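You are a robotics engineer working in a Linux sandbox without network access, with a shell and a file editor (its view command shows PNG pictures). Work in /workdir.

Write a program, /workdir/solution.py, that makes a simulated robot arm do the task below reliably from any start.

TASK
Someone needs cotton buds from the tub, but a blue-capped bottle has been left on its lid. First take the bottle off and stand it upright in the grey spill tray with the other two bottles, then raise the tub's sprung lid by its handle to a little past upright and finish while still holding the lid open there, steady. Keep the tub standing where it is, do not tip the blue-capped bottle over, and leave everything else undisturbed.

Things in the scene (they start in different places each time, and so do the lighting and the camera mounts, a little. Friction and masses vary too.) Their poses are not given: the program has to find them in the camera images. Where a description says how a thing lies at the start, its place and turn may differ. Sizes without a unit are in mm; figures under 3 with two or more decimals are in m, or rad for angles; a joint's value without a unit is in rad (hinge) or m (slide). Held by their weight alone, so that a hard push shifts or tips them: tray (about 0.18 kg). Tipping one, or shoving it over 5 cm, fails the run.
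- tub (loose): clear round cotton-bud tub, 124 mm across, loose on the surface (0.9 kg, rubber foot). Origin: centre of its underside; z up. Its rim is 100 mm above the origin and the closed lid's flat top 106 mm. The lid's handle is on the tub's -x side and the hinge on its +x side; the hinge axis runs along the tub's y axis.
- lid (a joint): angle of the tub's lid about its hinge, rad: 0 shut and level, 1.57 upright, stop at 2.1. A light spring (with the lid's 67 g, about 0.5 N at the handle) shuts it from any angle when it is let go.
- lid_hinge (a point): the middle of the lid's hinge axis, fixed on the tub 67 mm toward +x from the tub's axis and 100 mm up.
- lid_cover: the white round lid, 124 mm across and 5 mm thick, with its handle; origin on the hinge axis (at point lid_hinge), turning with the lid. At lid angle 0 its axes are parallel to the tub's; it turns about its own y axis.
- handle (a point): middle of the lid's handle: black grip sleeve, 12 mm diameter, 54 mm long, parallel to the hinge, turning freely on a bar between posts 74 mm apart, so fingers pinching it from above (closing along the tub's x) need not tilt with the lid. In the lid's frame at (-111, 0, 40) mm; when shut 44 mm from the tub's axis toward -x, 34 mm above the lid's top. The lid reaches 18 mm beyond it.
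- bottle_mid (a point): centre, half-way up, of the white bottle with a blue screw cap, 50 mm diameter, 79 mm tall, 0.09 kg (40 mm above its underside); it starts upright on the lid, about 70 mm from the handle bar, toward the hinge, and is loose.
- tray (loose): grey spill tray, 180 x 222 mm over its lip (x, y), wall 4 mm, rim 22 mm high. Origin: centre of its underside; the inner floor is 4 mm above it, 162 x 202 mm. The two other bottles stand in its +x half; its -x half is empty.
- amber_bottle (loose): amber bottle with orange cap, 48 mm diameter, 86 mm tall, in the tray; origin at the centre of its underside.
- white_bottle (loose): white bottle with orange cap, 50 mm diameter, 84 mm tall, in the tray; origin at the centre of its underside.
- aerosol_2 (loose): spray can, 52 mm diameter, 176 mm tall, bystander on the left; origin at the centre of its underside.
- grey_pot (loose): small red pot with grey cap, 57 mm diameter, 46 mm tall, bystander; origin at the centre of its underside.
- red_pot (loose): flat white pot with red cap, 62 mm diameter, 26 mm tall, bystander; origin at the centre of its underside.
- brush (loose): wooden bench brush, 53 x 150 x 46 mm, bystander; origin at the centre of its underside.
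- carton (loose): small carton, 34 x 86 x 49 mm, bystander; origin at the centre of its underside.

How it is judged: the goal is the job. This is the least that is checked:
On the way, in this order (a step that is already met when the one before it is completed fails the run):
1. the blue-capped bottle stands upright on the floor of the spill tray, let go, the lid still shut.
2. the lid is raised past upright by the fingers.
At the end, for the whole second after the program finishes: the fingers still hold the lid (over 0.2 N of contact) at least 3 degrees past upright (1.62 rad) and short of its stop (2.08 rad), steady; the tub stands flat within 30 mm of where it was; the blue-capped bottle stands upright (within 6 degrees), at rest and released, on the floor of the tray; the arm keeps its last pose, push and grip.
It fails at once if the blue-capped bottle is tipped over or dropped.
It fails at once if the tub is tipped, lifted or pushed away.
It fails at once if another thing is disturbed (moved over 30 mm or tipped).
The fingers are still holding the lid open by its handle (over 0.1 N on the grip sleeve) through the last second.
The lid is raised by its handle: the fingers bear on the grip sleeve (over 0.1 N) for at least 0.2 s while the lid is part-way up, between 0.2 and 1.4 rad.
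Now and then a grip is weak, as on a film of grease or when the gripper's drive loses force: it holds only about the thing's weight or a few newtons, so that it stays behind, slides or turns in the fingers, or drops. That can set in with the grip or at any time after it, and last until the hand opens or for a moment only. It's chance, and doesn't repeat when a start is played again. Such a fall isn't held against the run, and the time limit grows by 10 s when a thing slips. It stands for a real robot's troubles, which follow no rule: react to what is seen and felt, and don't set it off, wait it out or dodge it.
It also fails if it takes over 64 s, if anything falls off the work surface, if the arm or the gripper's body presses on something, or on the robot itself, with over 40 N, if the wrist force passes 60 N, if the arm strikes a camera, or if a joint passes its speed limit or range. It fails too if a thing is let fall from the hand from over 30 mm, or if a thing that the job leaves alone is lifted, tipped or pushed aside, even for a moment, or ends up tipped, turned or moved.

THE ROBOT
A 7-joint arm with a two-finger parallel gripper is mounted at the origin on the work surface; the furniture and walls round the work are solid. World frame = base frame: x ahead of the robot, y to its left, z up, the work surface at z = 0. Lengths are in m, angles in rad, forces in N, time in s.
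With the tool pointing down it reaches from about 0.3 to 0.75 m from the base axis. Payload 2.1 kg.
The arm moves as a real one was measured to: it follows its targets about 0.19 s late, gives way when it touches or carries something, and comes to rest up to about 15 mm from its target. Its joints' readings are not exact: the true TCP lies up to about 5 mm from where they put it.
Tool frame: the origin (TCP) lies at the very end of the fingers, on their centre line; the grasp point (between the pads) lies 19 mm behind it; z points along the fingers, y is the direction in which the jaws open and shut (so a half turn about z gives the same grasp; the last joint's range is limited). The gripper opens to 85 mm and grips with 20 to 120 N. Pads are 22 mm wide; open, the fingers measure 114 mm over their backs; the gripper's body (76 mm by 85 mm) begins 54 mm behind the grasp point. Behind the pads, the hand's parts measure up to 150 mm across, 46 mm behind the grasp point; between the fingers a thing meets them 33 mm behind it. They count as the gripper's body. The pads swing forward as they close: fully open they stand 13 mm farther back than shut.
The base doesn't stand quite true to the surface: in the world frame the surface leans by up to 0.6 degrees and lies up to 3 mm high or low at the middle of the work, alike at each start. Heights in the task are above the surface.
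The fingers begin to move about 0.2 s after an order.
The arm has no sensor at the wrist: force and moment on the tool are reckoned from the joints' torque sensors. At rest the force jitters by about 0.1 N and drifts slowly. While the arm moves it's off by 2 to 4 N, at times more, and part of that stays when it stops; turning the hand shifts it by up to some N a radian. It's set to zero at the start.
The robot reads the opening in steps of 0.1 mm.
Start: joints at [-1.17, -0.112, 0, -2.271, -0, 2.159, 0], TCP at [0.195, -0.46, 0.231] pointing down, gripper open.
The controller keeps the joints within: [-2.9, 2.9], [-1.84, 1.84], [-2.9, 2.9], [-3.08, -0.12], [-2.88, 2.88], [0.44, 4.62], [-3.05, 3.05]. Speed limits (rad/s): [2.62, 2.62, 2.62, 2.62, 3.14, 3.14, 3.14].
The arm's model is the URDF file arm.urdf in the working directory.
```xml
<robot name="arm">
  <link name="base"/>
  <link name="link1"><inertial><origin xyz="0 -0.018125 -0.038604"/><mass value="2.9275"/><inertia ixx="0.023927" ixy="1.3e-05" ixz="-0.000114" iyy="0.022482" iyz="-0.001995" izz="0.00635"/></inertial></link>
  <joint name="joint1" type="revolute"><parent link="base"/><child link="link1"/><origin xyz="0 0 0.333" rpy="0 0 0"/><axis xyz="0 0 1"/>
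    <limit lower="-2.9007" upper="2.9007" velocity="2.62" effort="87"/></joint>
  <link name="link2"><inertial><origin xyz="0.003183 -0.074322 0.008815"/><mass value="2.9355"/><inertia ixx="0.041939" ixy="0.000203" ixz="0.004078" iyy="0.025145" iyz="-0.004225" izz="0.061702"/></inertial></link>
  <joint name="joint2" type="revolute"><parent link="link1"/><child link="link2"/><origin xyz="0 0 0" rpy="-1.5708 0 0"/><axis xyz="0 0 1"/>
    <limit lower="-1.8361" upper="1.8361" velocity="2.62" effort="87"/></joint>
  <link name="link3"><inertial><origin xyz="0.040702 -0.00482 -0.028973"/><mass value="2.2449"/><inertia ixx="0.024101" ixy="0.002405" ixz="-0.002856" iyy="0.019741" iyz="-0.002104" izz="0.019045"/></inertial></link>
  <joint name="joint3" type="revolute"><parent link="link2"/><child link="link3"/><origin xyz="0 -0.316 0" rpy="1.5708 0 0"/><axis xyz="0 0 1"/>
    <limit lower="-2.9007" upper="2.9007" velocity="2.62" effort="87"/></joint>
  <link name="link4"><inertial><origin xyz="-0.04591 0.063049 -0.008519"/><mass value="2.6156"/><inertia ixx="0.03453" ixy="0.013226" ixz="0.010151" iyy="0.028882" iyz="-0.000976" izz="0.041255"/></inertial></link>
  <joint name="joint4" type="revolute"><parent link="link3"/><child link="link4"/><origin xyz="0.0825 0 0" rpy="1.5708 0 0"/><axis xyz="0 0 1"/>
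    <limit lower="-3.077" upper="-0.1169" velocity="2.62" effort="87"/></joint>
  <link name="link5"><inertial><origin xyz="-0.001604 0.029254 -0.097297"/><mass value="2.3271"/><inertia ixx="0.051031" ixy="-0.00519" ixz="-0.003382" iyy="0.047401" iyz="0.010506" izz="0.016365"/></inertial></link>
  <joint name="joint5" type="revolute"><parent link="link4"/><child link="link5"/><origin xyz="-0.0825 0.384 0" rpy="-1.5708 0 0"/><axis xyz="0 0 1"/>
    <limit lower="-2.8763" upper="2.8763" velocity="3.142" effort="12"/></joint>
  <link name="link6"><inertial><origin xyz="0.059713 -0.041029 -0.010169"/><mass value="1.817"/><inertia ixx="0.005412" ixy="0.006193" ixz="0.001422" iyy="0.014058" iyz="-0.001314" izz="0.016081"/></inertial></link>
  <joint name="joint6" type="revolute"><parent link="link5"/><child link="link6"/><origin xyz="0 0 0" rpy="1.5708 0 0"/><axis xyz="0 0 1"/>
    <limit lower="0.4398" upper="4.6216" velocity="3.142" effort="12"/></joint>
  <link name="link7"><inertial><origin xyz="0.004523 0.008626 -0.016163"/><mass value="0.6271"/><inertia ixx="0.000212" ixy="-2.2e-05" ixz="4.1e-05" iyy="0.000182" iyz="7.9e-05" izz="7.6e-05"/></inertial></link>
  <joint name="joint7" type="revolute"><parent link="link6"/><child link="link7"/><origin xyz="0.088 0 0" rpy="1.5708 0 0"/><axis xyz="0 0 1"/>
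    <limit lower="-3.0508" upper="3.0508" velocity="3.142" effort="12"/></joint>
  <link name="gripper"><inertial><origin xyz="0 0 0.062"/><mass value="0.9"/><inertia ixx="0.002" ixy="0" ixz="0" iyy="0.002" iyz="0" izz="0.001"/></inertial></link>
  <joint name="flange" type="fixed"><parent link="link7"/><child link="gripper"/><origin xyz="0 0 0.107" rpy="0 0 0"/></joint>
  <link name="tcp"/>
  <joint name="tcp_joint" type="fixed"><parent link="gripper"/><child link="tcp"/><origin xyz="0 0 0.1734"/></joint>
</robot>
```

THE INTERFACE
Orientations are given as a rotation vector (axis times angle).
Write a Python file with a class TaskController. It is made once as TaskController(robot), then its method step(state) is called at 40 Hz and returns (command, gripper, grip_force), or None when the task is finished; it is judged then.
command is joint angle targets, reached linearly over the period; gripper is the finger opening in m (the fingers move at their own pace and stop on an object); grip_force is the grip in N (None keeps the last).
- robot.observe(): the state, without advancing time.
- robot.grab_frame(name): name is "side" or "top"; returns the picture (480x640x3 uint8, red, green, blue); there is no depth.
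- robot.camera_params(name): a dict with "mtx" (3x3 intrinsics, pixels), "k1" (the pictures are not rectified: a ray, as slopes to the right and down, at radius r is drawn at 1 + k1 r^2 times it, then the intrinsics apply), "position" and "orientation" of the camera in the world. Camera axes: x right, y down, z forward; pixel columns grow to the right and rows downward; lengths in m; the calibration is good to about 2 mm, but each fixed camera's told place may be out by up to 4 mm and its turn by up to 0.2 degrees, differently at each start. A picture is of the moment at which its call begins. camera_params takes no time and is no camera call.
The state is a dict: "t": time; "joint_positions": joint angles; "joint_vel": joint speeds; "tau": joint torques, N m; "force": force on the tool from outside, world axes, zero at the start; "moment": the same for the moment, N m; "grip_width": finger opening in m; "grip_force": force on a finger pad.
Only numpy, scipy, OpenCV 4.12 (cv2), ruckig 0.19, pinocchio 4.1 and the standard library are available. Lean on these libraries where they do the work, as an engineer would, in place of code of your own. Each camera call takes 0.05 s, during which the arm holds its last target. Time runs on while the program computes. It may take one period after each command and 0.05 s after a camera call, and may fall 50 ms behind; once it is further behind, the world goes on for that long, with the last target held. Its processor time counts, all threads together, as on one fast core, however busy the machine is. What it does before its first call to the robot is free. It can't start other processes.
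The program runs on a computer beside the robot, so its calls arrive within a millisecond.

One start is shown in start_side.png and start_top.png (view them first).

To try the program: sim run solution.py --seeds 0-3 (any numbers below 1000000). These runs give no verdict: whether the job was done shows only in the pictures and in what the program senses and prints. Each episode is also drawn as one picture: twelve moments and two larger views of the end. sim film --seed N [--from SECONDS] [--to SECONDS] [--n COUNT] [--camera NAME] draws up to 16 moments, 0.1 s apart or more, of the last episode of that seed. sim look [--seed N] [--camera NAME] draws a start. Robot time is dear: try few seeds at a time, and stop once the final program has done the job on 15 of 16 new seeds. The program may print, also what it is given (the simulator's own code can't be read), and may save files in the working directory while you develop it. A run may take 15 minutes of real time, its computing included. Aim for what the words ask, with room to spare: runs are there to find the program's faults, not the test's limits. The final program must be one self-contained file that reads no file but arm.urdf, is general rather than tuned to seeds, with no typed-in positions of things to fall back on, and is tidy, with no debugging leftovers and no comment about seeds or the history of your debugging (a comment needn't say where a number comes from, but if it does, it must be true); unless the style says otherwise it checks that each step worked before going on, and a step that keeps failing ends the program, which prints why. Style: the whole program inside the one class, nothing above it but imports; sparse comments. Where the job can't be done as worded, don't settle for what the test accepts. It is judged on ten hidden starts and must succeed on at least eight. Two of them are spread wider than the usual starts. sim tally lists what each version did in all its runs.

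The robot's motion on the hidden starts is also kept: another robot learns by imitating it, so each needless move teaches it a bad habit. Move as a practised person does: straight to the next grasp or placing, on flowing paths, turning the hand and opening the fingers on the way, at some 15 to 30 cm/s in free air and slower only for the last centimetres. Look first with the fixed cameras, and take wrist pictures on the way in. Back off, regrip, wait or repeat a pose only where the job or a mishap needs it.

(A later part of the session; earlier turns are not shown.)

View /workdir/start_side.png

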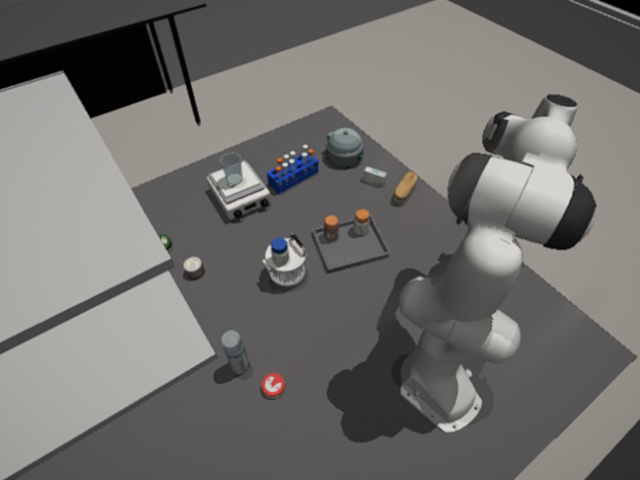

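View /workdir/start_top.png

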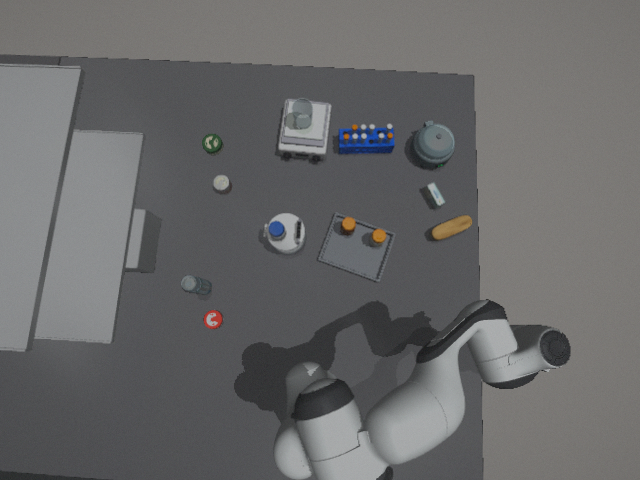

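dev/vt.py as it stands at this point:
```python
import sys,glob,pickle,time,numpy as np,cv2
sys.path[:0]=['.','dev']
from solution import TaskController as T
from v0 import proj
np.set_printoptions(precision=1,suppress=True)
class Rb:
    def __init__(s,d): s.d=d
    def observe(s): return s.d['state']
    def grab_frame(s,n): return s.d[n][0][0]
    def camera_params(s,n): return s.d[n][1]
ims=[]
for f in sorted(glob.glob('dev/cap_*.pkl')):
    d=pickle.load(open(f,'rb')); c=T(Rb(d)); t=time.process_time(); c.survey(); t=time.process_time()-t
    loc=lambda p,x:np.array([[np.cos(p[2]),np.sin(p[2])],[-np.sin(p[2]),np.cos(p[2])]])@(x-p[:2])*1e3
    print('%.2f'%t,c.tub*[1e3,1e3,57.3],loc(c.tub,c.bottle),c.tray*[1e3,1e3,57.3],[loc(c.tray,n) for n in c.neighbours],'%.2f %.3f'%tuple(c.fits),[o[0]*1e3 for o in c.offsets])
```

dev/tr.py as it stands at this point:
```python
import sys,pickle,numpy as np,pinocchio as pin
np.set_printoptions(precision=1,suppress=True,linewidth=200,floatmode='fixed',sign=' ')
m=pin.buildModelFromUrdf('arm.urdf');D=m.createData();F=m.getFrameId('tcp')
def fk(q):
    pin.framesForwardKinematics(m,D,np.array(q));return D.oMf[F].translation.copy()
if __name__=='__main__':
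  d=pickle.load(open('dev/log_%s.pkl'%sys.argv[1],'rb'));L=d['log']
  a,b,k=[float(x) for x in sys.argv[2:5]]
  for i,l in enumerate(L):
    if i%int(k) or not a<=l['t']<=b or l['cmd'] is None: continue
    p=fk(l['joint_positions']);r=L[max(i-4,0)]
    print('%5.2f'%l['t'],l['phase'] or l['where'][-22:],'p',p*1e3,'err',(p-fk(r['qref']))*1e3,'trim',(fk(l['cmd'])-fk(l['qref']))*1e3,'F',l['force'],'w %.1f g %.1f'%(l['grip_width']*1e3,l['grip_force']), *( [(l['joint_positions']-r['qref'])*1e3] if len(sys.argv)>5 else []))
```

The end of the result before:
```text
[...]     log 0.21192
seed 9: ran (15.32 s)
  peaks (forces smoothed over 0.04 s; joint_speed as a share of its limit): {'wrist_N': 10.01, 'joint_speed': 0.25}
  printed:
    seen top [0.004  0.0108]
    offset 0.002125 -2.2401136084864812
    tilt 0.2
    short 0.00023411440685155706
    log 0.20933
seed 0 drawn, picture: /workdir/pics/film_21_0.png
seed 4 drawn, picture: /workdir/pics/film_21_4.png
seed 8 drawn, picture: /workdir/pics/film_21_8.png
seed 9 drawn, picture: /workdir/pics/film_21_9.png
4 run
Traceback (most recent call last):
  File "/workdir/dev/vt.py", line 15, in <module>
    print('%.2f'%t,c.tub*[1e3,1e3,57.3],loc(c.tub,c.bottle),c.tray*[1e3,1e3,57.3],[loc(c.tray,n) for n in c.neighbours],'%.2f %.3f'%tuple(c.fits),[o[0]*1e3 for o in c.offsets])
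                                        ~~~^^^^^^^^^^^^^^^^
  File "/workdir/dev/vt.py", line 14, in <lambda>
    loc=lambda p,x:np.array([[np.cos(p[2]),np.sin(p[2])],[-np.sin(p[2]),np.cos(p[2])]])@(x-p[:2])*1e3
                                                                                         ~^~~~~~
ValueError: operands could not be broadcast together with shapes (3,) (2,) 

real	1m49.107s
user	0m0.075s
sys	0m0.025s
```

```bash
cd /workdir; sed -i 's/@(x-p\[:2\])/@(x[:2]-p[:2])/' dev/vt.py;  python3 dev/vt.py | sed 's/array//g'; for k in 0.23519 0.21192 0.20933; do echo $k; python3 dev/tr.py $k 0 20 4 | grep -E 'pinch|raise|set_|release'; done
```

View /workdir/pics/film_21_8.png

```text
0.30 [522.  114.6 140.7] [22.2  3.7] [ 506.2 -131.1   -3. ] [([48.9, 56.8]), ([ 46.5, -63.7])] 2.24 0.232 [([ 0.7, -2.5]), ([ 0.6, -2.8]), ([-0.1, -2.8])]
0.30 [ 518.6 -122.6  -15.1] [27.   0.8] [571.1 156.5 -15.7] [([ 49.4, -59.6]), ([48.2, 60. ])] 2.41 0.232 [([0.8, 3.1]), ([0.2, 3.4]), ([-1.6,  4.2])]
0.23 [529.9 247.  -16.1] [21.7 -1.7] [ 539.3 -126.   -11.9] [([ 49., -54.]), ([46.6, 63.9])] 2.49 0.258 [([0.4, 1.5]), ([ 0.4, -0.3]), ([0.7, 0.3])]
0.27 [ 536.8 -245.4  -72. ] [28.7  4.4] [629.6 141.1   8. ] [([ 48.3, -62.8]), ([43.2, 63.3])] 2.27 0.213 [([-2.9,  1.9]), ([-4.3,  3.4]), ([-3.5,  3.2])]
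0.23 [ 522.4 -214.1 -148.1] [25.4  3.6] [452.5 277.7 -11.5] [([ 50. , -63.7]), ([48.7, 68. ])] 2.36 0.197 [([1.8, 0.5]), ([-0.5,  1.9]), ([0.3, 1.6])]
0.26 [419.9 124.4  93. ] [30.   1.6] [ 527.9 -149.4  -15.9] [([50.5, 66.6]), ([ 46.9, -54.9])] 2.43 0.225 [([0. , 0.6]), ([1.3, 0.3]), ([ 1.2, -0.7])]
0.28 [ 603.  -123.4  144.3] [23.8 -5. ] [444.3 121.7  -5.5] [([ 46.4, -51.8]), ([51.1, 65.1])] 1.89 0.239 [([1.1, 0.4]), ([-0. ,  2.3]), ([0.1, 1.5])]
0.22 [471.2 172.7  -1.6] [24.6 -2.9] [ 447.5 -200.4   10.7] [([47. , 60.4]), ([ 50.5, -56.7])] 2.63 0.232 [([-0.7,  1.3]), ([-0.1,  0.2]), ([-1.2,  0.7])]
0.28 [ 497.7 -296.1  -46.6] [29.   5.8] [500.5 171.6  11.8] [([ 49.6, -64.6]), ([47. , 63.4])] 2.41 0.154 [([-0.4,  1.7]), ([-0.4,  4. ]), ([-0.8,  2.7])]
0.29 [ 609.5 -225.8  -34.1] [24.2 -2.1] [540.7 222.7  -4.3] [([ 47.5, -55.8]), ([43.9, 65.7])] 2.37 0.244 [([ 1.1, -2.8]), ([-0.1, -2. ]), ([-0.4, -1.7])]
0.29 [601.2 108.  160.6] [26.8 -0.4] [ 596.8 -247.    14.2] [([50.3, 68.7]), ([ 49., -62.])] 2.15 0.266 [([-3. ,  3.1]), ([-2.5,  3.7]), ([-3.6,  3.1])]
0.28 [470.9 -84.7  55.1] [26.7 -0.6] [608.1 197.2 -12.7] [([45.2, 52.8]), ([ 47.3, -52.9])] 2.44 0.177 [([5.2, 1.7]), ([4.8, 3. ]), ([4. , 3.6])]
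0.23519
 5.90 ar_lid/set_bottle_down p [ 596.5  135.9   62.2] err [ 0.5 -0.5  1.8] trim [ 6.6  1.0 -2.9] F [-8.0 -3.6 -1.6] w 47.9 g 41.3
 6.00 ar_lid/set_bottle_down p [ 596.6  136.2   58.8] err [ 0.6 -0.1  2.5] trim [ 6.7  0.9 -3.2] F [-7.6 -3.2 -1.2] w 47.9 g 41.3
 6.10 ar_lid/set_bottle_down p [ 596.5  136.4   54.4] err [ 0.6  0.1  2.1] trim [ 7.0  0.8 -3.0] F [-8.2 -2.1 -2.3] w 47.9 g 41.3
 6.20 ar_lid/set_bottle_down p [ 596.3  136.5   49.4] err [ 0.3  0.2  1.1] trim [ 7.3  0.7 -2.5] F [-7.1 -3.3 -1.7] w 47.9 g 41.3
 6.30 ar_lid/set_bottle_down p [ 596.1  136.7   44.7] err [ 0.1  0.3  0.5] trim [ 7.5  0.7 -2.2] F [-7.9 -2.9 -2.0] w 47.9 g 41.3
 6.40 ar_lid/set_bottle_down p [ 596.0  136.8   40.7] err [ 0.0  0.5  0.4] trim [ 7.8  0.7 -2.2] F [-8.0 -3.7  1.0] w 47.9 g 41.5
 6.50 et_bottle_down/release p [ 596.8  136.9   40.6] err [ 0.8  0.6  4.3] trim [ 1.3  0.1  4.6] F [-9.0 -3.4  2.9] w 47.9 g 41.3
 6.60 et_bottle_down/release p [ 596.8  136.9   40.6] err [ 0.9  0.6  5.3] trim [ 1.2  0.1  4.2] F [-9.3 -3.6  4.0] w 47.9 g 41.4
 6.70 et_bottle_down/release p [ 596.7  136.9   40.4] err [ 0.7  0.5  5.1] trim [ 1.3  0.1  4.3] F [-8.0 -3.0 -0.1] w 53.8 g 0.0
 9.55 open_lid/pinch_sleeve p [ 524.7 -200.7  128.0] err [ 1.4  2.8  1.0] trim [ 0.1 -1.4  3.3] F [-8.2 -4.3  0.0] w 44.0 g 0.0
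 9.65 open_lid/pinch_sleeve p [ 524.7 -200.7  128.0] err [ 1.4  2.8  1.0] trim [-0.2 -1.8  3.2] F [-8.3 -4.8  0.4] w 44.0 g 0.0
 9.75 open_lid/pinch_sleeve p [ 524.6 -200.8  128.0] err [ 1.4  2.7  1.0] trim [-0.4 -2.2  3.0] F [-8.3 -5.0  0.0] w 34.5 g 0.0
 9.85 open_lid/pinch_sleeve p [ 524.4 -201.4  128.0] err [ 1.2  2.1  1.0] trim [ 0.6 -2.9  2.6] F [-5.8 -6.6  0.2] w 27.2 g 1.4
 9.95 open_lid/pinch_sleeve p [ 524.7 -203.1  128.6] err [ 1.5  0.5  1.6] trim [ 2.9 -7.4  0.5] F [-6.3 -7.1  0.5] w 23.2 g 1.4
10.05 open_lid/pinch_sleeve p [ 525.8 -205.5  129.7] err [ 2.0 -0.2  2.7] trim [ 2.8 -8.2 -0.1] F [-7.9 -5.5 -0.5] w 19.2 g 1.2
10.15 open_lid/pinch_sleeve p [ 526.4 -208.9  129.3] err [ 1.4  0.1  2.3] trim [ 2.6 -5.1  0.5] F [-7.8 -3.4  0.7] w 15.2 g 0.0
10.25 open_lid/pinch_sleeve p [ 526.2 -210.5  127.5] err [ 0.4  1.0  0.5] trim [ 0.1 -1.4  3.2] F [-8.0 -0.6  1.6] w 11.5 g 16.2
10.35 n_lid/raise_lid/follow p [ 527.2 -209.4  127.5] err [ 1.3  2.4  0.5] trim [-0.9 -1.8  4.2] F [-7.1 -6.3  0.0] w 11.0 g 24.1
10.45 n_lid/raise_lid/follow p [ 527.2 -209.5  127.6] err [ 1.3  2.3  0.5] trim [-1.3 -1.0  8.0] F [-7.2 -4.5 -0.2] w 11.0 g 24.1
10.55 n_lid/raise_lid/follow p [ 527.3 -209.6  127.7] err [ 1.3  2.4 -0.3] trim [-1.3 -1.6 11.9] F [-8.1 -3.9 -0.4] w 11.0 g 24.1
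10.65 n_lid/raise_lid/follow p [ 527.4 -210.1  129.1] err [ 1.0  2.7 -1.7] trim [-0.7 -2.6 15.2] F [-7.6 -3.6 -0.6] w 11.0 g 24.0
10.75 n_lid/raise_lid/follow p [ 527.9 -211.4  132.9] err [ 0.7  2.8 -2.8] trim [ 0.6 -3.9 17.7] F [-8.9 -3.3 -1.2] w 11.0 g 24.0
10.85 n_lid/raise_lid/follow p [ 528.9 -214.3  140.0] err [ 0.5  2.5 -2.7] trim [ 4.0 -7.4 15.8] F [-8.9 -2.8 -0.9] w 11.0 g 24.0
10.95 n_lid/raise_lid/follow p [ 530.5 -219.1  149.6] err [ 0.5  2.1 -1.8] trim [ 6.8 -9.6 13.3] F [-8.7 -2.7 -2.3] w 11.0 g 24.0
11.05 n_lid/raise_lid/follow p [ 532.8 -225.9  160.5] err [ 0.8  1.5 -0.2] trim [  7.5 -10.6  11.6] F [-7.6 -4.5 -2.5] w 11.0 g 24.0
11.15 n_lid/raise_lid/follow p [ 535.8 -234.5  171.2] err [ 1.4  0.2  1.6] trim [  7.9 -11.0   9.8] F [-7.9 -4.8 -3.0] w 11.0 g 24.0
11.25 n_lid/raise_lid/follow p [ 538.7 -243.0  179.7] err [ 1.7 -0.3  2.1] trim [  8.3 -11.8   8.5] F [-8.2 -4.5 -2.4] w 11.0 g 24.0
11.35 n_lid/raise_lid/follow p [ 541.5 -250.9  186.1] err [ 1.6  0.6  1.4] trim [  8.9 -13.2   7.8] F [-9.1 -2.6 -2.3] w 11.0 g 24.0
11.45 n_lid/raise_lid/follow p [ 544.3 -259.2  191.6] err [ 1.4  1.7  0.8] trim [  9.4 -14.5   6.9] F [-7.8 -3.2 -1.9] w 11.0 g 24.0
11.55 n_lid/raise_lid/follow p [ 547.6 -268.8  196.8] err [ 1.5  2.1  0.8] trim [  9.7 -15.4   5.7] F [-7.5 -2.3 -1.4] w 11.0 g 24.0
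11.65 n_lid/raise_lid/follow p [ 551.3 -279.4  201.2] err [ 1.7  1.8  1.1] trim [  9.9 -15.8   4.3] F [-7.5 -3.1 -0.4] w 11.0 g 24.0
11.75 n_lid/raise_lid/follow p [ 554.9 -290.3  204.3] err [ 1.8  1.7  1.3] trim [ 10.0 -16.1   2.9] F [-7.2 -3.8 -1.4] w 11.0 g 24.0
11.85 n_lid/raise_lid/follow p [ 558.4 -301.3  206.2] err [ 1.8  1.7  1.4] trim [ 10.1 -16.4   1.6] F [-7.2 -3.4 -1.0] w 11.0 g 24.1
11.95 n_lid/raise_lid/follow p [ 562.1 -312.2  206.9] err [ 1.9  1.8  1.5] trim [ 10.1 -16.5   0.2] F [-5.9 -2.8 -0.5] w 11.0 g 24.0
12.05 n_lid/raise_lid/follow p [ 565.8 -323.2  206.5] err [ 2.0  1.8  1.7] trim [ 10.0 -16.5  -1.1] F [-7.9 -3.2 -0.5] w 11.0 g 24.0
12.15 n_lid/raise_lid/follow p [ 569.4 -334.2  204.9] err [ 2.0  1.8  1.8] trim [  9.5 -15.7  -2.2] F [-6.4 -3.1  0.1] w 11.0 g 24.0
12.25 n_lid/raise_lid/follow p [ 572.9 -345.1  202.2] err [ 2.1  1.4  1.9] trim [  8.0 -13.4  -2.3] F [-8.3 -2.1  1.3] w 11.0 g 24.0
12.35 n_lid/raise_lid/follow p [ 576.2 -355.3  198.4] err [ 2.4  0.4  1.6] trim [  5.8 -10.0  -1.3] F [-8.0 -2.6  2.4] w 11.0 g 24.0
12.45 n_lid/raise_lid/follow p [ 578.9 -363.7  194.4] err [ 2.9 -1.1  0.8] trim [ 3.4 -6.7  0.2] F [-7.0 -3.8  1.0] w 11.0 g 24.0
12.55 n_lid/raise_lid/follow p [ 580.8 -369.3  191.1] err [ 3.3 -1.8  0.2] trim [ 1.0 -3.6  1.8] F [-6.1 -4.0  2.0] w 11.0 g 24.1
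12.65 n_lid/raise_lid/follow p [ 581.8 -371.9  189.4] err [ 3.3 -1.7  0.2] trim [ 0.1 -1.7  2.7] F [-6.6 -3.8  1.6] w 11.0 g 24.1
12.75 n_lid/raise_lid/follow p [ 581.9 -372.4  189.1] err [ 3.1 -1.1  0.6] trim [-2.0 -0.1  3.6] F [-7.8 -3.2  1.3] w 11.0 g 24.0
12.85 pen_lid/raise_lid/hold p [ 581.9 -372.4  189.1] err [ 3.1 -1.0  0.7] trim [-2.0 -0.1  3.6] F [-7.5 -3.3  1.5] w 11.0 g 24.1
12.95 pen_lid/raise_lid/hold p [ 581.9 -372.4  189.1] err [ 3.1 -1.0  0.7] trim [-2.0 -0.1  3.6] F [-7.5 -3.5  1.2] w 11.0 g 24.1
13.05 pen_lid/raise_lid/hold p [ 581.9 -372.4  189.1] err [ 3.1 -1.0  0.7] trim [-2.0 -0.1  3.6] F [-7.3 -3.5  1.3] w 11.0 g 24.1
13.15 pen_lid/raise_lid/hold p [ 581.9 -372.4  189.1] err [ 3.1 -1.0  0.7] trim [-2.0 -0.1  3.6] F [-7.2 -3.5  1.3] w 11.0 g 24.1
0.21192
 6.50 ar_lid/set_bottle_down p [ 507.5  225.1   59.7] err [ 0.8 -0.1  2.4] trim [ 6.6  2.1 -3.8] F [ 6.9  0.2 -0.6] w 47.5 g 41.3
 6.60 ar_lid/set_bottle_down p [ 507.5  225.4   55.5] err [ 0.7  0.2  2.2] trim [ 6.8  2.0 -3.7] F [ 5.9 -0.4 -1.3] w 47.5 g 41.3
 6.70 ar_lid/set_bottle_down p [ 507.2  225.6   50.6] err [ 0.5  0.4  1.3] trim [ 7.1  2.0 -3.3] F [ 5.9  0.6 -1.5] w 47.5 g 41.3
 6.80 ar_lid/set_bottle_down p [ 506.9  225.8   45.9] err [ 0.1  0.6  0.6] trim [ 7.4  2.0 -2.9] F [ 6.6  0.0 -1.6] w 47.5 g 41.3
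 6.90 ar_lid/set_bottle_down p [ 506.7  225.9   41.7] err [-0.0  0.7  0.5] trim [ 7.7  1.9 -2.8] F [ 7.8  0.8 -1.4] w 47.5 g 41.3
 7.00 et_bottle_down/release p [ 507.3  226.1   39.3] err [ 0.6  0.9  2.0] trim [ 1.7  0.3  5.5] F [ 7.0  1.0  0.1] w 47.5 g 41.2
 7.10 et_bottle_down/release p [ 507.8  226.1   39.2] err [ 1.1  0.9  5.0] trim [ 1.5  0.3  4.1] F [ 5.1  1.6  2.8] w 47.5 g 41.4
 7.20 et_bottle_down/release p [ 507.8  226.2   39.2] err [ 1.1  0.9  5.0] trim [ 1.5  0.3  4.1] F [ 5.2  1.2  3.1] w 47.5 g 41.4
 7.30 et_bottle_down/release p [ 507.6  226.1   39.0] err [ 0.9  0.9  4.7] trim [ 1.5  0.3  4.2] F [ 6.4  1.5 -1.1] w 60.6 g 0.0
10.35 open_lid/pinch_sleeve p [ 573.3 -198.7  127.7] err [ 0.3  2.5  0.7] trim [ 0.1 -1.7  3.8] F [ 8.0  5.0  0.9] w 44.0 g 0.0
10.45 open_lid/pinch_sleeve p [ 573.3 -198.7  127.7] err [ 0.3  2.5  0.7] trim [ 0.1 -2.1  3.7] F [ 7.8  5.0  0.8] w 44.0 g 0.0
10.55 open_lid/pinch_sleeve p [ 573.2 -198.7  127.7] err [ 0.3  2.5  0.7] trim [ 0.0 -2.4  3.6] F [ 7.8  5.0  0.5] w 38.1 g 0.0
10.65 open_lid/pinch_sleeve p [ 573.2 -198.8  127.7] err [ 0.3  2.3  0.7] trim [ 0.0 -2.7  3.5] F [ 7.8  5.0  1.0] w 28.2 g 0.0
10.75 open_lid/pinch_sleeve p [ 573.1 -199.0  127.7] err [ 0.2  2.1  0.7] trim [ 0.0 -3.0  3.4] F [ 8.2  5.1  0.9] w 24.2 g 0.0
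10.85 open_lid/pinch_sleeve p [ 573.1 -199.2  127.7] err [ 0.2  2.0  0.7] trim [ 0.0 -3.2  3.3] F [ 8.2  4.8  0.8] w 20.2 g 0.0
10.95 open_lid/pinch_sleeve p [ 573.1 -199.4  127.7] err [ 0.2  1.8  0.7] trim [ 1.7 -4.0  2.6] F [ 10.9   3.5   0.4] w 16.2 g 1.5
11.05 open_lid/pinch_sleeve p [ 574.2 -200.3  128.7] err [ 1.3  0.9  1.7] trim [ 3.9 -5.7  0.7] F [ 10.5   4.2   0.5] w 12.2 g 1.5
11.15 open_lid/pinch_sleeve p [ 575.3 -200.8  129.4] err [ 1.2  1.1  2.4] trim [ 2.1 -4.1  1.4] F [ 7.5  6.4 -0.1] w 10.9 g 24.5
11.25 n_lid/raise_lid/follow p [ 575.1 -200.8  128.5] err [ 0.0  1.9  1.5] trim [ 0.0 -3.3  2.9] F [ 6.8  7.8  0.9] w 10.9 g 24.6
11.35 n_lid/raise_lid/follow p [ 575.0 -200.7  128.4] err [-0.0  1.9  1.4] trim [-1.0 -2.9  5.6] F [ 6.9  7.8  1.0] w 10.9 g 24.6
11.45 n_lid/raise_lid/follow p [ 575.0 -200.7  128.4] err [-0.2  1.9  1.0] trim [-1.2 -2.9 10.0] F [ 6.6  8.0  0.9] w 10.9 g 24.6
11.55 n_lid/raise_lid/follow p [ 575.1 -200.8  128.9] err [-0.6  2.1 -0.4] trim [-0.2 -3.2 13.7] F [ 7.4  6.8 -0.7] w 10.9 g 24.5
11.65 n_lid/raise_lid/follow p [ 575.8 -201.2  131.2] err [-1.2  2.2 -2.3] trim [ 1.4 -4.0 17.0] F [ 7.7  5.9 -2.1] w 10.9 g 24.4
11.75 n_lid/raise_lid/follow p [ 577.5 -202.2  136.2] err [-1.8  2.1 -3.6] trim [ 3.7 -6.1 19.1] F [ 6.7  5.2 -1.6] w 10.9 g 24.4
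11.85 n_lid/raise_lid/follow p [ 581.0 -204.5  145.0] err [-1.9  1.5 -3.3] trim [  9.5 -10.3  14.2] F [ 6.6  4.4 -1.8] w 10.9 g 24.4
11.95 n_lid/raise_lid/follow p [ 586.3 -208.1  156.0] err [-1.5  1.2 -1.4] trim [ 11.3 -11.7  12.3] F [ 8.5  4.1 -1.9] w 10.9 g 24.3
12.05 n_lid/raise_lid/follow p [ 593.5 -213.0  167.5] err [-0.3  0.4  0.9] trim [ 12.0 -12.4  10.1] F [ 8.6  4.8 -2.4] w 10.9 g 24.3
12.15 n_lid/raise_lid/follow p [ 601.2 -218.1  177.0] err [ 0.5 -0.1  2.0] trim [ 12.7 -13.0   8.5] F [ 7.7  4.8 -1.9] w 10.9 g 24.3
12.25 n_lid/raise_lid/follow p [ 608.0 -222.7  184.0] err [-0.2  0.4  1.3] trim [ 14.0 -14.0   7.8] F [ 9.1  5.9 -0.3] w 10.9 g 24.4
12.35 n_lid/raise_lid/follow p [ 615.2 -227.6  190.2] err [-1.1  1.0  0.9] trim [ 15.3 -14.9   6.8] F [ 7.9  5.8  1.1] w 10.9 g 24.4
12.45 n_lid/raise_lid/follow p [ 623.8 -233.4  196.1] err [-1.1  1.0  1.2] trim [ 16.1 -15.4   5.4] F [ 7.4  5.5 -0.1] w 10.9 g 24.4
12.55 n_lid/raise_lid/follow p [ 633.1 -239.7  201.1] err [-0.9  0.9  1.6] trim [ 16.5 -15.7   4.0] F [ 8.0  6.0  0.0] w 10.9 g 24.4
12.65 n_lid/raise_lid/follow p [ 642.5 -246.1  204.9] err [-0.8  0.9  1.8] trim [ 16.9 -15.9   2.6] F [ 7.3  6.1  1.1] w 10.9 g 24.4
12.75 n_lid/raise_lid/follow p [ 652.2 -252.6  207.4] err [-0.8  0.9  2.0] trim [ 17.2 -15.9   1.2] F [ 8.9  5.4  0.2] w 10.9 g 24.5
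12.85 n_lid/raise_lid/follow p [ 662.1 -259.3  208.8] err [-0.7  0.8  2.3] trim [ 17.3 -15.9  -0.1] F [ 7.0  6.1  0.0] w 10.9 g 24.5
12.95 n_lid/raise_lid/follow p [ 672.0 -266.0  209.0] err [-0.6  0.7  2.4] trim [ 17.2 -15.7  -1.5] F [ 8.4  7.0  0.0] w 10.9 g 24.5
13.05 n_lid/raise_lid/follow p [ 681.9 -272.7  208.0] err [-0.4  0.6  2.6] trim [ 16.8 -15.2  -2.7] F [ 8.0  5.6  0.2] w 10.9 g 24.5
13.15 n_lid/raise_lid/follow p [ 691.7 -279.3  205.7] err [-0.2  0.5  2.7] trim [ 15.0 -13.8  -3.3] F [ 7.6  6.0  1.2] w 10.9 g 24.5
13.25 n_lid/raise_lid/follow p [ 701.1 -285.7  202.4] err [ 0.3  0.1  2.6] trim [ 11.7 -11.4  -2.7] F [ 8.3  5.0  0.2] w 10.9 g 24.6
13.35 n_lid/raise_lid/follow p [ 709.3 -291.2  198.4] err [ 1.3 -0.5  2.1] trim [ 8.0 -8.7 -1.4] F [ 9.2  3.6  2.7] w 10.9 g 24.6
13.45 n_lid/raise_lid/follow p [ 715.4 -295.3  194.8] err [ 2.2 -1.1  1.5] trim [ 4.5 -6.0  0.1] F [ 9.3  4.9  2.7] w 10.9 g 24.6
13.55 n_lid/raise_lid/follow p [ 719.0 -297.7  192.3] err [ 2.5 -1.2  1.2] trim [ 2.3 -3.9  1.4] F [ 8.8  4.1  2.8] w 10.9 g 24.7
13.65 n_lid/raise_lid/follow p [ 720.7 -298.8  191.1] err [ 2.5 -1.2  1.2] trim [-0.1 -2.3  3.0] F [ 8.3  5.1  2.7] w 10.9 g 24.7
13.75 pen_lid/raise_lid/hold p [ 720.8 -298.9  191.0] err [ 2.2 -1.0  1.4] trim [-1.9 -1.5  3.5] F [ 7.8  5.4  2.4] w 10.9 g 24.7
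13.85 pen_lid/raise_lid/hold p [ 720.8 -298.9  191.0] err [ 2.2 -1.0  1.4] trim [-1.9 -1.5  3.4] F [ 7.6  5.9  2.1] w 10.9 g 24.6
13.95 pen_lid/raise_lid/hold p [ 720.8 -298.9  191.0] err [ 2.2 -1.0  1.4] trim [-1.9 -1.5  3.4] F [ 7.7  5.9  2.0] w 10.9 g 24.6
14.05 pen_lid/raise_lid/hold p [ 720.8 -298.9  191.0] err [ 2.2 -1.0  1.4] trim [-1.9 -1.5  3.5] F [ 7.8  5.7  2.0] w 10.9 g 24.6
0.20933
 6.80 ar_lid/set_bottle_down p [ 565.1 -253.5   61.3] err [ 1.2  1.8  2.0] trim [ 5.3 -4.4 -2.8] F [-2.0  2.7 -2.4] w 47.1 g 42.5
 6.90 ar_lid/set_bottle_down p [ 565.3 -253.4   57.8] err [ 1.5  1.9  2.6] trim [ 5.3 -4.6 -3.0] F [-2.0  2.5 -2.0] w 47.1 g 42.5
 7.00 ar_lid/set_bottle_down p [ 565.3 -253.2   53.2] err [ 1.5  2.1  2.0] trim [ 5.5 -4.8 -2.7] F [-3.2  2.3 -1.7] w 47.1 g 42.5
 7.10 ar_lid/set_bottle_down p [ 565.2 -253.2   48.3] err [ 1.3  2.2  1.0] trim [ 5.7 -4.9 -2.3] F [-1.5  2.5 -1.8] w 47.1 g 42.5
 7.20 et_bottle_down/release p [ 566.0 -253.7   47.6] err [ 2.2  1.7  4.4] trim [ 0.3 -1.6  4.7] F [-2.5  2.8  1.4] w 47.1 g 43.2
 7.30 et_bottle_down/release p [ 566.1 -253.7   47.6] err [ 2.3  1.6  5.4] trim [ 0.3 -1.6  4.3] F [-2.5  3.0  1.4] w 47.1 g 43.2
 7.40 et_bottle_down/release p [ 566.0 -253.7   47.4] err [ 2.1  1.7  5.1] trim [ 0.3 -1.6  4.4] F [-2.1  2.5 -1.7] w 53.0 g 0.0
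10.25 open_lid/pinch_sleeve p [ 642.5   91.3  127.6] err [-0.2 -2.1  0.6] trim [ 0.7  0.3  3.7] F [-4.9  2.9 -1.7] w 44.0 g 0.0
10.35 open_lid/pinch_sleeve p [ 642.5   91.3  127.6] err [-0.2 -2.0  0.6] trim [ 0.7  0.6  3.6] F [-4.8  2.7 -1.9] w 44.0 g 0.0
10.45 open_lid/pinch_sleeve p [ 642.5   91.5  127.6] err [-0.2 -1.8  0.6] trim [ 0.8  0.8  3.5] F [-4.9  2.9 -2.0] w 34.5 g 0.0
10.55 open_lid/pinch_sleeve p [ 642.5   91.7  127.7] err [-0.2 -1.6  0.7] trim [ 0.8  0.9  3.4] F [-4.9  2.8 -1.9] w 27.2 g 0.0
10.65 open_lid/pinch_sleeve p [ 642.4   91.9  127.7] err [-0.2 -1.4  0.7] trim [ 0.8  1.0  3.3] F [-4.9  2.8 -1.9] w 23.2 g 0.0
10.75 open_lid/pinch_sleeve p [ 642.4   92.1  127.7] err [-0.3 -1.2  0.7] trim [ 0.9  1.1  3.2] F [-4.9  2.8 -1.7] w 19.2 g 0.0
10.85 open_lid/pinch_sleeve p [ 642.5   92.2  127.7] err [-0.2 -1.1  0.7] trim [ 1.2  1.2  3.1] F [-2.8  2.1 -1.3] w 15.2 g 1.1
10.95 open_lid/pinch_sleeve p [ 643.1   92.2  128.3] err [ 0.4 -1.1  1.3] trim [ 5.4  0.2  1.1] F [-3.3  1.4 -1.3] w 11.4 g 12.6
11.05 open_lid/pinch_sleeve p [ 643.3   92.3  128.3] err [-0.2 -0.8  1.3] trim [ 4.1  0.9  1.8] F [-5.3  1.2 -2.0] w 11.0 g 24.3
11.15 n_lid/raise_lid/follow p [ 643.7   92.2  127.3] err [-1.0 -0.4  0.3] trim [ 1.2  0.8  3.4] F [-5.3  1.0 -1.8] w 11.0 g 24.3
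11.25 n_lid/raise_lid/follow p [ 643.7   92.1  127.1] err [-1.0 -0.5  0.1] trim [-2.9  0.2  6.2] F [-5.1  1.5 -1.1] w 11.0 g 24.4
11.35 n_lid/raise_lid/follow p [ 643.7   92.1  127.1] err [-0.8 -0.6 -0.3] trim [-5.7  0.1  8.8] F [-5.1  1.6 -1.3] w 11.0 g 24.4
11.45 n_lid/raise_lid/follow p [ 643.7   92.1  127.4] err [-0.2 -0.7 -1.7] trim [-7.8  0.4 11.8] F [-5.5  2.2 -1.8] w 11.0 g 24.4
11.55 n_lid/raise_lid/follow p [ 643.0   92.4  129.5] err [ 0.7 -0.9 -3.6] trim [-10.1   0.8  14.6] F [-4.6  1.6 -2.4] w 11.0 g 24.3
11.65 n_lid/raise_lid/follow p [ 640.9   93.2  134.7] err [ 1.5 -0.8 -4.5] trim [-12.5   1.0  16.6] F [-4.3  1.3 -3.0] w 11.0 g 24.3
11.75 n_lid/raise_lid/follow p [ 637.0   94.7  143.2] err [ 1.8 -0.5 -4.1] trim [-14.4   1.2  16.8] F [-5.2  1.2 -4.1] w 11.0 g 24.3
11.85 n_lid/raise_lid/follow p [ 630.9   97.0  153.6] err [ 1.2 -0.2 -2.8] trim [-15.7   1.2  15.6] F [-4.8  1.5 -3.6] w 11.0 g 24.3
11.95 n_lid/raise_lid/follow p [ 623.3   99.9  164.0] err [ 0.2  0.4 -1.5] trim [-16.2   1.1  14.0] F [-3.9  2.0 -3.5] w 11.0 g 24.3
12.05 n_lid/raise_lid/follow p [ 614.7  103.1  173.3] err [-0.7  0.9 -0.7] trim [-16.5   1.0  12.6] F [-4.4  2.7 -3.4] w 11.0 g 24.3
12.15 n_lid/raise_lid/follow p [ 606.0  106.4  180.9] err [-1.1  1.3 -0.7] trim [-17.1   1.0  11.5] F [-3.7  4.1 -2.4] w 11.0 g 24.3
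12.25 n_lid/raise_lid/follow p [ 597.2  109.7  187.1] err [-0.8  1.4 -1.2] trim [-17.7   1.0  10.6] F [-2.5  4.1 -3.7] w 11.0 g 24.3
12.35 n_lid/raise_lid/follow p [ 588.1  113.2  192.2] err [-0.3  1.4 -1.7] trim [-18.4   1.1   9.6] F [-3.3  3.8 -2.8] w 11.0 g 24.3
12.45 n_lid/raise_lid/follow p [ 578.2  116.9  196.6] err [-0.1  1.6 -2.0] trim [-18.7   1.1   8.5] F [-3.7  3.3 -3.0] w 11.0 g 24.3
12.55 n_lid/raise_lid/follow p [ 567.7  120.8  199.9] err [-0.1  1.8 -2.1] trim [-18.8   1.2   7.3] F [-2.2  2.7 -3.9] w 11.0 g 24.3
12.65 n_lid/raise_lid/follow p [ 556.7  124.9  202.1] err [-0.3  2.1 -2.3] trim [-18.6   1.3   6.2] F [-3.7  3.5 -3.1] w 11.0 g 24.3
12.75 n_lid/raise_lid/follow p [ 545.7  128.8  203.1] err [-0.5  2.1 -2.5] trim [-18.3   1.5   5.0] F [-3.5  3.3 -4.3] w 11.0 g 24.3
12.85 n_lid/raise_lid/follow p [ 534.7  132.5  202.9] err [-0.4  1.9 -2.7] trim [-18.0   1.8   3.9] F [-3.1  2.7 -5.3] w 11.0 g 24.3
12.95 n_lid/raise_lid/follow p [ 523.9  136.1  201.6] err [-0.3  1.7 -2.8] trim [-17.3   2.2   2.9] F [-3.1  3.2 -3.1] w 11.0 g 24.3
13.05 n_lid/raise_lid/follow p [ 513.3  139.6  199.3] err [-0.2  1.5 -2.9] trim [-15.3   2.4   2.2] F [-2.0  3.0 -4.3] w 11.0 g 24.4
13.15 n_lid/raise_lid/follow p [ 503.2  143.1  195.9] err [-0.4  1.4 -3.0] trim [-11.7   2.4   2.4] F [-2.1  2.6 -5.1] w 11.0 g 24.4
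13.25 n_lid/raise_lid/follow p [ 494.5  145.9  192.1] err [-1.1  1.4 -3.3] trim [-8.0  2.1  3.2] F [-2.6  1.7 -6.4] w 11.0 g 24.4
13.35 n_lid/raise_lid/follow p [ 488.5  147.9  188.9] err [-1.3  1.4 -3.5] trim [-4.7  1.6  4.1] F [-3.6  2.8 -5.1] w 11.0 g 24.5
13.45 n_lid/raise_lid/follow p [ 485.3  149.1  187.0] err [-0.7  1.2 -3.3] trim [-1.7  1.1  4.4] F [-2.9  3.1 -4.8] w 11.0 g 24.5
13.55 n_lid/raise_lid/follow p [ 484.2  149.4  186.3] err [ 0.1  0.9 -2.8] trim [ 0.6  1.0  3.8] F [-3.1  2.9 -4.0] w 11.0 g 24.6
13.65 pen_lid/raise_lid/hold p [ 484.2  149.5  186.3] err [ 0.5  0.8 -2.5] trim [ 1.0  1.1  3.8] F [-2.8  3.1 -3.9] w 11.0 g 24.6
13.75 pen_lid/raise_lid/hold p [ 484.2  149.4  186.3] err [ 0.5  0.7 -2.5] trim [ 1.0  1.1  3.8] F [-2.8  2.7 -4.0] w 11.0 g 24.6
13.85 pen_lid/raise_lid/hold p [ 484.2  149.4  186.3] err [ 0.5  0.7 -2.5] trim [ 1.0  1.1  3.8] F [-2.9  2.7 -4.1] w 11.0 g 24.6
13.95 pen_lid/raise_lid/hold p [ 484.2  149.4  186.3] err [ 0.5  0.8 -2.5] trim [ 1.0  1.1  3.8] F [-3.0  2.8 -4.0] w 11.0 g 24.6
```

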